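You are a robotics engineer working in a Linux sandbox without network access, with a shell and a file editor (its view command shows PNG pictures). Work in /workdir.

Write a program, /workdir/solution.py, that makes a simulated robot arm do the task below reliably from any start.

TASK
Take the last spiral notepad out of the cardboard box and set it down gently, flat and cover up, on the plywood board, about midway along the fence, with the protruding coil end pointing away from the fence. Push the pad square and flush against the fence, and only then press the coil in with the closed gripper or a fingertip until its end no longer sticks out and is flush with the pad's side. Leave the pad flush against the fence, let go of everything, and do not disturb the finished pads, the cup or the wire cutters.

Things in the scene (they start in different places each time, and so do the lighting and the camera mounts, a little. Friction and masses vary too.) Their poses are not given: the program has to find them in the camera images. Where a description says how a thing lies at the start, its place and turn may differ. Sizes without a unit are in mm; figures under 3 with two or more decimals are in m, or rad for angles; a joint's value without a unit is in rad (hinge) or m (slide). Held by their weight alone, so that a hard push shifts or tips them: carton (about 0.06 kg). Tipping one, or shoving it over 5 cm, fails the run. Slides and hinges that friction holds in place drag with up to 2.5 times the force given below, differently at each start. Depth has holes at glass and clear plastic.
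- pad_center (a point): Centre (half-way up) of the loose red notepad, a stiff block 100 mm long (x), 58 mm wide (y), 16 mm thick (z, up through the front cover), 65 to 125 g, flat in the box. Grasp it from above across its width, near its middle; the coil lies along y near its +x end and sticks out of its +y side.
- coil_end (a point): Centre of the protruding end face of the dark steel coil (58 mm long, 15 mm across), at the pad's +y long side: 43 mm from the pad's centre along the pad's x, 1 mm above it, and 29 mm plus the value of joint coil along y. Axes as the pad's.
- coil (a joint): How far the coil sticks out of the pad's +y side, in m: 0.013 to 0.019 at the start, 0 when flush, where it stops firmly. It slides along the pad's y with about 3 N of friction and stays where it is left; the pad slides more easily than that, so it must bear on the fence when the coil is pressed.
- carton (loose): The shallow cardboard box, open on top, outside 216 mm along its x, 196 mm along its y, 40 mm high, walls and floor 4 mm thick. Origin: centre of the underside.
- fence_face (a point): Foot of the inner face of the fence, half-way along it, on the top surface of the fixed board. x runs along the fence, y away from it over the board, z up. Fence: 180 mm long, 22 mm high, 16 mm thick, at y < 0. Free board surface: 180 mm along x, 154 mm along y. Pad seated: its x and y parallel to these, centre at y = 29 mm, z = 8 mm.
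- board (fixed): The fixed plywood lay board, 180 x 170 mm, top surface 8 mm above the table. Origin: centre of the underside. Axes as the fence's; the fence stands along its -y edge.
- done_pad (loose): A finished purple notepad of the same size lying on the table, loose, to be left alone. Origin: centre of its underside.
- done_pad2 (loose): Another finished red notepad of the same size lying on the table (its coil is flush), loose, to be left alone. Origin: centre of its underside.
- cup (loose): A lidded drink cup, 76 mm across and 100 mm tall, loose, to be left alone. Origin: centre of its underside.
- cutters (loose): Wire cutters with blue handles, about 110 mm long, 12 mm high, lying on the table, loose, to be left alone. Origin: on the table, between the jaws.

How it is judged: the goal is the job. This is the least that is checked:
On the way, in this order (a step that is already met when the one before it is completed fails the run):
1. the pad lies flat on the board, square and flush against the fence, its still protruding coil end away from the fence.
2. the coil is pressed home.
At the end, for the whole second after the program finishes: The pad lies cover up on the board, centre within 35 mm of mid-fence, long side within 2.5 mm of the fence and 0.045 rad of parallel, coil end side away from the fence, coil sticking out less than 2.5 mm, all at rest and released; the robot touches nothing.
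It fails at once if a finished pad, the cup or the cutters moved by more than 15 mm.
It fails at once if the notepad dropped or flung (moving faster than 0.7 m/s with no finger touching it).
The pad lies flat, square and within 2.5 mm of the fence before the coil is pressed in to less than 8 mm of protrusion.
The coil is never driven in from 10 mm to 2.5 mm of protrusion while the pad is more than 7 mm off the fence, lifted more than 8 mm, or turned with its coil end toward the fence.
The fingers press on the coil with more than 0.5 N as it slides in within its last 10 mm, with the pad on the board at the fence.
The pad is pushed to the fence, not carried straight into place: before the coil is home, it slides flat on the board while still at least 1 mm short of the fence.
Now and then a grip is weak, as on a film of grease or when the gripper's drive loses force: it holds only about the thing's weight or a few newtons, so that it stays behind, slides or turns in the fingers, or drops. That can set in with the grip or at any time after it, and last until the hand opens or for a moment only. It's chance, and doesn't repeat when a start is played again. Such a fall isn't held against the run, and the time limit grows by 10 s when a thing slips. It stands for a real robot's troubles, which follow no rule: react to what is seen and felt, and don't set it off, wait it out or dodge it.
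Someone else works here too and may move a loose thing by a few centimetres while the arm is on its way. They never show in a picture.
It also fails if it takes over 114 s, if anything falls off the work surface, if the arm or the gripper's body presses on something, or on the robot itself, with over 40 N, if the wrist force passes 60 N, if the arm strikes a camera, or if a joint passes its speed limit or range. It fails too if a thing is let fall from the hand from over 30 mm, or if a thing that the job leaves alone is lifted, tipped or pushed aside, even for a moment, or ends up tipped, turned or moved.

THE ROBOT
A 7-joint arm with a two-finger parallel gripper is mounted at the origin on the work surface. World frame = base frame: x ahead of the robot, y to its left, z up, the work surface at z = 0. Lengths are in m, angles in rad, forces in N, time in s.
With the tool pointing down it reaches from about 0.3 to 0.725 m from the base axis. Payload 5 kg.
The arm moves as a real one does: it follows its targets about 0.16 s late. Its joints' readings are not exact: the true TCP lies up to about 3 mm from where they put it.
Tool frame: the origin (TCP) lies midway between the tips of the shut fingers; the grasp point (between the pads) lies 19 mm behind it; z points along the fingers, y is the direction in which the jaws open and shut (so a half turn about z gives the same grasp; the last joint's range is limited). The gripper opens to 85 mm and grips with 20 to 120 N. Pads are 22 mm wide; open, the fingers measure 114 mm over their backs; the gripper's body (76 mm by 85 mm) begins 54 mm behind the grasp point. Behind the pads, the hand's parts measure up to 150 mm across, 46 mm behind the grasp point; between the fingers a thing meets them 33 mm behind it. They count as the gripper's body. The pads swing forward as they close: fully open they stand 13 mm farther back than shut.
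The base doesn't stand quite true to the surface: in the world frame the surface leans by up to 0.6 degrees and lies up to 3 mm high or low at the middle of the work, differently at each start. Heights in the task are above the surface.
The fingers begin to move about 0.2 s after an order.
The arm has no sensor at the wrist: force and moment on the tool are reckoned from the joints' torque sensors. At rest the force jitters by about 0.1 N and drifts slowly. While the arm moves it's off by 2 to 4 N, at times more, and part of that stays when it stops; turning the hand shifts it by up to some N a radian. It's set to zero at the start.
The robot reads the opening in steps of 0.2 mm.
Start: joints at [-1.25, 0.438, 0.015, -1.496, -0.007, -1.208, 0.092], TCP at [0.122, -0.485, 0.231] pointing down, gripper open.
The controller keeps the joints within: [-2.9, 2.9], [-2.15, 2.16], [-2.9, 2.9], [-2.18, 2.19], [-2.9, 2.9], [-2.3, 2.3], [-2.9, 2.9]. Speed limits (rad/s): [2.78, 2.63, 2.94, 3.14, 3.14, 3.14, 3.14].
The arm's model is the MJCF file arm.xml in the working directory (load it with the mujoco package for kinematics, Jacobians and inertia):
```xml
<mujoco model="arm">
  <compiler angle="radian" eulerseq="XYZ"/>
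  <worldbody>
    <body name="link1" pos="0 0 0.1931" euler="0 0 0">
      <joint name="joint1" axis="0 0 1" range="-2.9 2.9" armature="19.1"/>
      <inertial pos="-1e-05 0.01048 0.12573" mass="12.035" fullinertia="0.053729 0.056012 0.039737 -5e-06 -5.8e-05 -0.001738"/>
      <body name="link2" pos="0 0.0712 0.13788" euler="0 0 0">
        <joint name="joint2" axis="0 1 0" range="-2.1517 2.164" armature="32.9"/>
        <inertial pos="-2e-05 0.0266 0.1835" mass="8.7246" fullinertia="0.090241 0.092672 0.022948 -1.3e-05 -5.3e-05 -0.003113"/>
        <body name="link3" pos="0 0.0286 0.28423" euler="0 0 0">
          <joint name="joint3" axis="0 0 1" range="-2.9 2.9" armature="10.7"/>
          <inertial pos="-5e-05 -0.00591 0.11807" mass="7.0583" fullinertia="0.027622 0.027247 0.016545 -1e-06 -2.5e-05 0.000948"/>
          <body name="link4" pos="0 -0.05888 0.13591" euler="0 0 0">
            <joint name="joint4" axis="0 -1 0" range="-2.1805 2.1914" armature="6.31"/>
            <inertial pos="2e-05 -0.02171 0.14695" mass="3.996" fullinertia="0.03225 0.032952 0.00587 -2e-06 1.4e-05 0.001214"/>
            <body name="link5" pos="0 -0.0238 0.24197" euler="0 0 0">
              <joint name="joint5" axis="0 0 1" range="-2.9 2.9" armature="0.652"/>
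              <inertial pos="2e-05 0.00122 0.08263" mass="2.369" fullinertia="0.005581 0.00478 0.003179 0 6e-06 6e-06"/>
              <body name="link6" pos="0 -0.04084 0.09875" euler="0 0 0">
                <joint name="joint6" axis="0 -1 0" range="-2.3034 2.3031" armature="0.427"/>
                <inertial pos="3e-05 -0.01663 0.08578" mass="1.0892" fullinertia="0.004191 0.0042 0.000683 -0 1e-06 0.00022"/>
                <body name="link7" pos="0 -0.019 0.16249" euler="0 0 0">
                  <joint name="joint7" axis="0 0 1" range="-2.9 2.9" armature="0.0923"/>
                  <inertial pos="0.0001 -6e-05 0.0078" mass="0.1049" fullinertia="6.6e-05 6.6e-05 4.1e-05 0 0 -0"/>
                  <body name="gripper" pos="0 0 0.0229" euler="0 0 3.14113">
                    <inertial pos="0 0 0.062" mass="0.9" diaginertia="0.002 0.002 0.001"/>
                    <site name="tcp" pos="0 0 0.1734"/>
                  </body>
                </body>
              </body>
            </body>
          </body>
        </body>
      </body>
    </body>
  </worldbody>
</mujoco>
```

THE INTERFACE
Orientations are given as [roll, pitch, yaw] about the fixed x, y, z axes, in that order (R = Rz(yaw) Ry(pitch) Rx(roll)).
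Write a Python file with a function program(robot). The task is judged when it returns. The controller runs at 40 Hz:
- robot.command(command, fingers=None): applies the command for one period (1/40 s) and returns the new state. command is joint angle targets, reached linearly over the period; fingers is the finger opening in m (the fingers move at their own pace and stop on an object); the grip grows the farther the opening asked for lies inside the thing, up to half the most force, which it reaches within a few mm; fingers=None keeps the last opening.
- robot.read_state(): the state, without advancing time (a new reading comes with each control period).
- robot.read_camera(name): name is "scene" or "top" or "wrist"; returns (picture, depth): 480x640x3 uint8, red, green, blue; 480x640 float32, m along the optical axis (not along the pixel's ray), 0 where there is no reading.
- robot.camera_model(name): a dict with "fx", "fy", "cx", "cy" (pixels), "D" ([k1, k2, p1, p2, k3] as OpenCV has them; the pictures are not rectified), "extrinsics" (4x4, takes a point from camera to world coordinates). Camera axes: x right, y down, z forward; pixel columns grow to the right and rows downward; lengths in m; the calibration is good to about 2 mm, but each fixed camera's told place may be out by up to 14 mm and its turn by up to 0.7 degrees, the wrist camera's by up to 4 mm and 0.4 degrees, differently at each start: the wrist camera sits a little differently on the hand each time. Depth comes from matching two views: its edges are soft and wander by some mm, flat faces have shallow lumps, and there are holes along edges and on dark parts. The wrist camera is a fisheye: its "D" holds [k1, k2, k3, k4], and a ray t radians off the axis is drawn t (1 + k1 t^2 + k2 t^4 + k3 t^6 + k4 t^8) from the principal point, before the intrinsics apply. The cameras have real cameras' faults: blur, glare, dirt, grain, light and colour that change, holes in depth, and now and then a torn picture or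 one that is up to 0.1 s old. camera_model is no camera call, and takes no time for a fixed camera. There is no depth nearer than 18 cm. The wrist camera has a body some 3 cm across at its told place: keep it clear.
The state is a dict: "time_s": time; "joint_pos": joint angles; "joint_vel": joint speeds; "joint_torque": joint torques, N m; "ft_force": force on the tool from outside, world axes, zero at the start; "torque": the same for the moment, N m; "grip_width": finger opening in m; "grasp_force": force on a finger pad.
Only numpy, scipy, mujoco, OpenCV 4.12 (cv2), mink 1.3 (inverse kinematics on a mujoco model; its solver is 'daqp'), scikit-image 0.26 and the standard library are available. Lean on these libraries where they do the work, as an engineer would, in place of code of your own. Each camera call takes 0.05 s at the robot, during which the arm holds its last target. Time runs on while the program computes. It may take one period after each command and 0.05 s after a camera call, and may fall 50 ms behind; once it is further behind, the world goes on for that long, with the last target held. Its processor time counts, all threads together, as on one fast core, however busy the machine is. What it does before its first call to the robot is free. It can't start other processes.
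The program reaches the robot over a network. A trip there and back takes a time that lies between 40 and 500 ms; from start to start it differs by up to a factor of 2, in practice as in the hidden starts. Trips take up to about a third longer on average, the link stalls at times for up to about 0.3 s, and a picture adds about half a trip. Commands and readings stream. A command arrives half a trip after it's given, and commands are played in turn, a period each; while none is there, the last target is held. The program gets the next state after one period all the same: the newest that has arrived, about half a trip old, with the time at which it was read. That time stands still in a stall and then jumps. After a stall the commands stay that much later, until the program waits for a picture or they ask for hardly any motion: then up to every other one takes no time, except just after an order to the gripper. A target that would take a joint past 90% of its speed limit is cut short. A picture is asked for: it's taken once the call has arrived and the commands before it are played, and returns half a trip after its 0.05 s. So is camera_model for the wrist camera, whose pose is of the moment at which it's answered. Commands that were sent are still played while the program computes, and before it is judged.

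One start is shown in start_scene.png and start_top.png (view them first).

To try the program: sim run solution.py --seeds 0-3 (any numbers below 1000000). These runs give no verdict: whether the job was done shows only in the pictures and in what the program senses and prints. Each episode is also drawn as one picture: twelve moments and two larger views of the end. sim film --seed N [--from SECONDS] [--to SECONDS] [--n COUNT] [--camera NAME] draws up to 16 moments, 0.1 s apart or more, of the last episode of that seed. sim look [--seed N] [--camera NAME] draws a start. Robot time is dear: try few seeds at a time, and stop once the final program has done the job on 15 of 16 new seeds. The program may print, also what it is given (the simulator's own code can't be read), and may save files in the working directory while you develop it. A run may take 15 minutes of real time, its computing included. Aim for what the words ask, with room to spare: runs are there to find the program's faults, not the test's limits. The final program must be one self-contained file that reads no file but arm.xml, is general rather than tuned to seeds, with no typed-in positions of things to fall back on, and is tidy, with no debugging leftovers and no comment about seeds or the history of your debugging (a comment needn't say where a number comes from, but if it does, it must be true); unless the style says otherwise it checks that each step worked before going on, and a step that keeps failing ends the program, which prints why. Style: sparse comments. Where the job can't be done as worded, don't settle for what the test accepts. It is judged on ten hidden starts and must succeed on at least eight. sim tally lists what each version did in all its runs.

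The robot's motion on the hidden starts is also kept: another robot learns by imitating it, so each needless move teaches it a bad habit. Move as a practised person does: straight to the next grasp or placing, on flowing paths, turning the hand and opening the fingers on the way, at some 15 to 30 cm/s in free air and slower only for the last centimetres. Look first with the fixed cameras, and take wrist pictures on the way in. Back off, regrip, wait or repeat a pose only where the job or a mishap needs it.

View /workdir/start_scene.png

View /workdir/start_top.png

```bash
cd /workdir; ls -la; cat arm.xml | head -5; sim --help; nproc; which python python3
```

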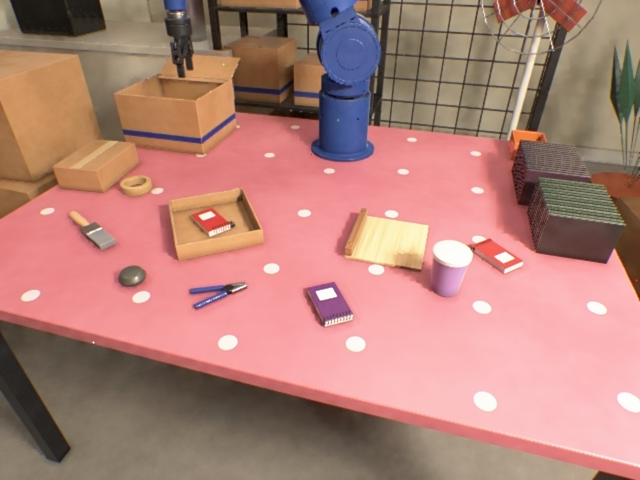

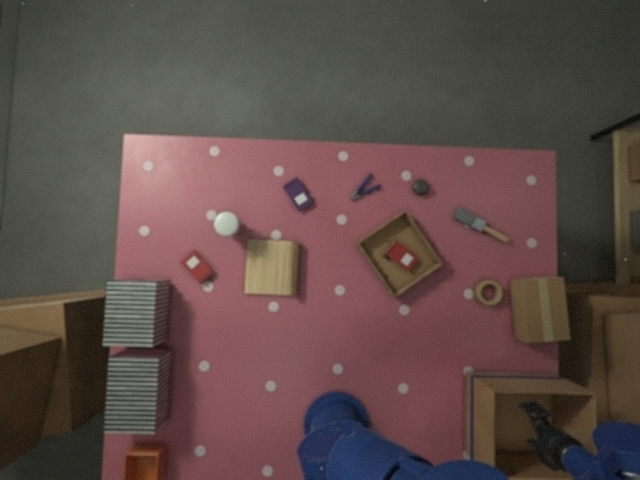

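```text
total 780
drwxr-xr-x  3 agent agent   4096 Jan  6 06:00 .
drwxr-xr-x 23 root  root    4096 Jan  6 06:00 ..
-rw-r--r--  1 agent agent   2420 Jan  1  1970 arm.xml
drwxr-xr-x  2 agent agent   4096 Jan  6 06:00 pics
-rw-r--r--  1 agent agent 364832 Jan  1  1970 start_scene.png
-rw-r--r--  1 agent agent 412877 Jan  1  1970 start_top.png
<mujoco model="arm">
  <compiler angle="radian" eulerseq="XYZ"/>
  <worldbody>
    <body name="link1" pos="0 0 0.1931" euler="0 0 0">
      <joint name="joint1" axis="0 0 1" range="-2.9 2.9" armature="19.1"/>
usage: sim [-h] {run,look,film,tally} ...

positional arguments:
  {run,look,film,tally}

options:
  -h, --help            show this help message and exit
4
/bin/python
/bin/python3
```

```bash
cd /workdir; for c in run look film tally; do sim $c --help; done; ls pics; python -c "import mink, cv2, mujoco, scipy; print(mujoco.__version__, scipy.__version__)"; python -c "import matplotlib"
```

```bash
cd /workdir; for s in 1 2 3 4 5 6; do sim look --seed $s; done; sim look --seed 1 --camera wrist; ls pics
```

```text
usage: sim run [-h] [--seeds SEEDS] [--film] program

positional arguments:
  program

options:
  -h, --help     show this help message and exit
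  --seeds SEEDS
  --film
usage: sim look [-h] [--seed SEED] [--camera CAMERA]

options:
  -h, --help       show this help message and exit
  --seed SEED
  --camera CAMERA
usage: sim film [-h] [--seed SEED] [--from START] [--to STOP] [--n N]
                [--camera CAMERA]

options:
  -h, --help       show this help message and exit
  --seed SEED
  --from START
  --to STOP
  --n N
  --camera CAMERA
usage: sim tally [-h] [program]

positional arguments:
  program

options:
  -h, --help  show this help message and exit
3.10.0 1.16.1
Traceback (most recent call last):
  File "<string>", line 1, in <module>
    import matplotlib
ModuleNotFoundError: No module named 'matplotlib'
```

```text
picture: /workdir/pics/look_1.png
picture: /workdir/pics/look_2.png
picture: /workdir/pics/look_3.png
picture: /workdir/pics/look_4.png
picture: /workdir/pics/look_5.png
picture: /workdir/pics/look_6.png
picture: /workdir/pics/look_7.png
look_1.png
look_2.png
look_3.png
look_4.png
look_5.png
look_6.png
look_7.png
```

```bash
cd /workdir; python -c "
import cv2,numpy as np
I=[cv2.imread(f'pics/look_{i}.png') for i in range(1,8)]
print([i.shape for i in I])
cv2.imwrite('m.png',np.vstack([np.hstack(I[0:3]),np.hstack(I[3:6])]))"
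```

View /workdir/m.png

View /workdir/pics/look_7.png

```text
[(480, 640, 3), (480, 640, 3), (480, 640, 3), (480, 640, 3), (480, 640, 3), (480, 640, 3), (480, 640, 3)]
```

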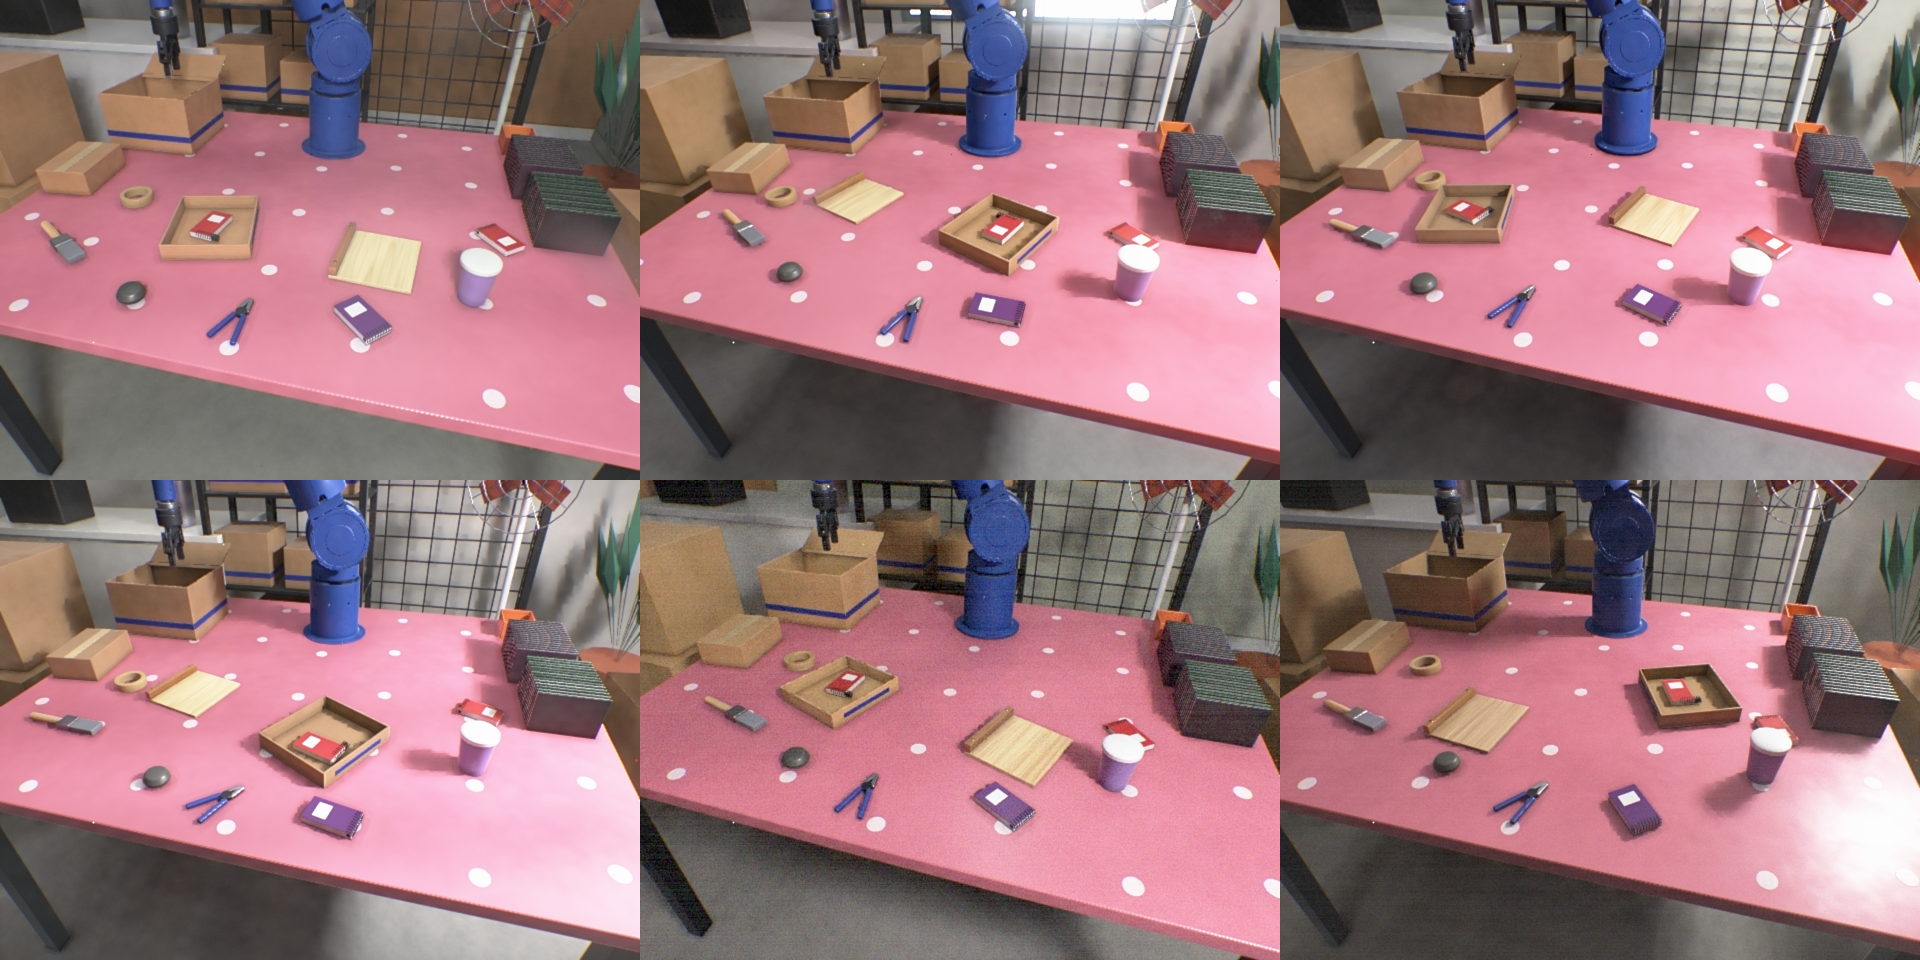

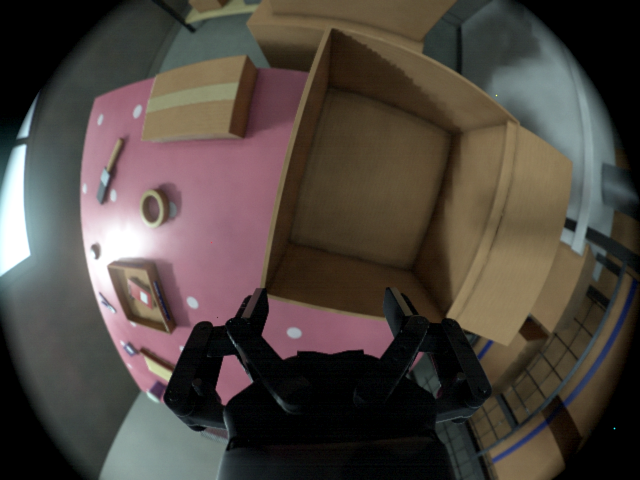

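```bash
cd /workdir; mkdir -p data; cat > grab.py <<'E'
import numpy as np, pickle, glob
def program(robot):
    d={}
    s=robot.read_state(); d['state']=s
    for n in ('scene','top','wrist'):
        d[n]=(*robot.read_camera(n),robot.camera_model(n))
        print(n,robot.read_state()['time_s'])
    k=len(glob.glob('data/start_*.pkl'))
    import time
    pickle.dump(d,open('data/start_%d.pkl'%time.time_ns(),'wb'))
    np.set_printoptions(precision=4,suppress=True)
    if k==0:
        print(s)
        for n in ('scene','top','wrist'): print(d[n][2])
E
sim run grab.py --seeds 0; sim run grab.py --seeds 1-11 | tail -30; ls data pics
```

```text
seed 0: ran (3.08 s)
  peaks (forces smoothed over 0.04 s; joint_speed as a share of its limit): {'wrist_N': 0.03, 'joint_speed': 0.0}
  printed:
    scene 0.3417
    top 0.8417
    wrist 1.6333
    {'time_s': 0.0, 'joint_pos': array([-1.2497,  0.4381,  0.0151, -1.4968, -0.0067, -1.208 ,  0.0917]), 'joint_vel': array([-0.0009, -0.0005, -0.0008, -0.0001,  0.0004,  0.0014,  0.0001]), 'joint_torque': array([ -0.1866, -52.0018,  -3.4394,  18.9703,  -1.1016,   0.0089,
             0.0245]), 'ft_force': array([0., 0., 0.]), 'torque': array([-0.003 , -0.0019, -0.0044]), 'grasp_force': 0.0, 'grip_width': 0.085444}
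    {'fx': 435.06, 'fy': 434.46, 'cx': 317.55, 'cy': 239.66, 'D': array([-0.0553,  0.0612, -0.0003,  0.0012, -0.0208]), 'extrinsics': array([[-0.2642,  0.5715, -0.7769,  1.3542],
           [ 0.9643,  0.172 , -0.2014,  0.2751],
           [ 0.0185, -0.8024, -0.5966,  0.6299],
           [ 0.    ,  0.    ,  0.    ,  1.    ]])}
    {'fx': 348.24, 'fy': 348.24, 'cx': 324.1666666666667, 'cy': 243.71333333333334, 'D': array([0., 0., 0., 0., 0.]), 'extrinsics': array([[-0.013 , -0.9978,  0.0656,  0.5372],
           [-0.9999,  0.0133,  0.0032,  0.0588],
           [-0.004 , -0.0656, -0.9978,  1.1858],
           [ 0.    ,  0.    ,  0.    ,  1.    ]])}
    {'fx': 213.91, 'fy': 214.27, 'cx': 319.01, 'cy': 244.18, 'D': array([-0.0185, -0.0069,  0.0015, -0.0001]), 'extrinsics': array([[-0.97  , -0.2301, -0.0791,  0.1494],
           [-0.2433,  0.9165,  0.3176, -0.564 ],
           [-0.0006,  0.3273, -0.9449,  0.3734],
           [ 0.    ,  0.    ,  0.    ,  1.    ]])}
1 run
  peaks (forces smoothed over 0.04 s; joint_speed as a share of its limit): {'wrist_N': 0.04, 'joint_speed': 0.0}
  printed:
    scene 0.325
    top 0.825
    wrist 1.6083
seed 8: ran (3.45 s)
  peaks (forces smoothed over 0.04 s; joint_speed as a share of its limit): {'wrist_N': 0.03, 'joint_speed': 0.0}
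  printed:
    scene 0.4333
    top 1.025
    wrist 1.9583
seed 9: ran (2.83 s)
  peaks (forces smoothed over 0.04 s; joint_speed as a share of its limit): {'wrist_N': 0.04, 'joint_speed': 0.0}
  printed:
    scene 0.3167
    top 0.7167
    wrist 1.3917
seed 10: ran (3.25 s)
  peaks (forces smoothed over 0.04 s; joint_speed as a share of its limit): {'wrist_N': 0.02, 'joint_speed': 0.0}
  printed:
    scene 0.3667
    top 0.9083
    wrist 1.7917
seed 11: ran (3.23 s)
  peaks (forces smoothed over 0.04 s; joint_speed as a share of its limit): {'wrist_N': 0.03, 'joint_speed': 0.0}
  printed:
    scene 0.35
    top 0.8917
    wrist 1.7667
11 run
data:
start_1799215335837956260.pkl
start_1799215345359767655.pkl
start_1799215346557935474.pkl
start_1799215346868417582.pkl
start_1799215347389516943.pkl
start_1799215355019027401.pkl
start_1799215356835184582.pkl
start_1799215360088914609.pkl
start_1799215361445798674.pkl
start_1799215365877120289.pkl
start_1799215367826380291.pkl
start_1799215369915291040.pkl

pics:
look_1.png
look_2.png
look_3.png
look_4.png
look_5.png
look_6.png
look_7.png
```

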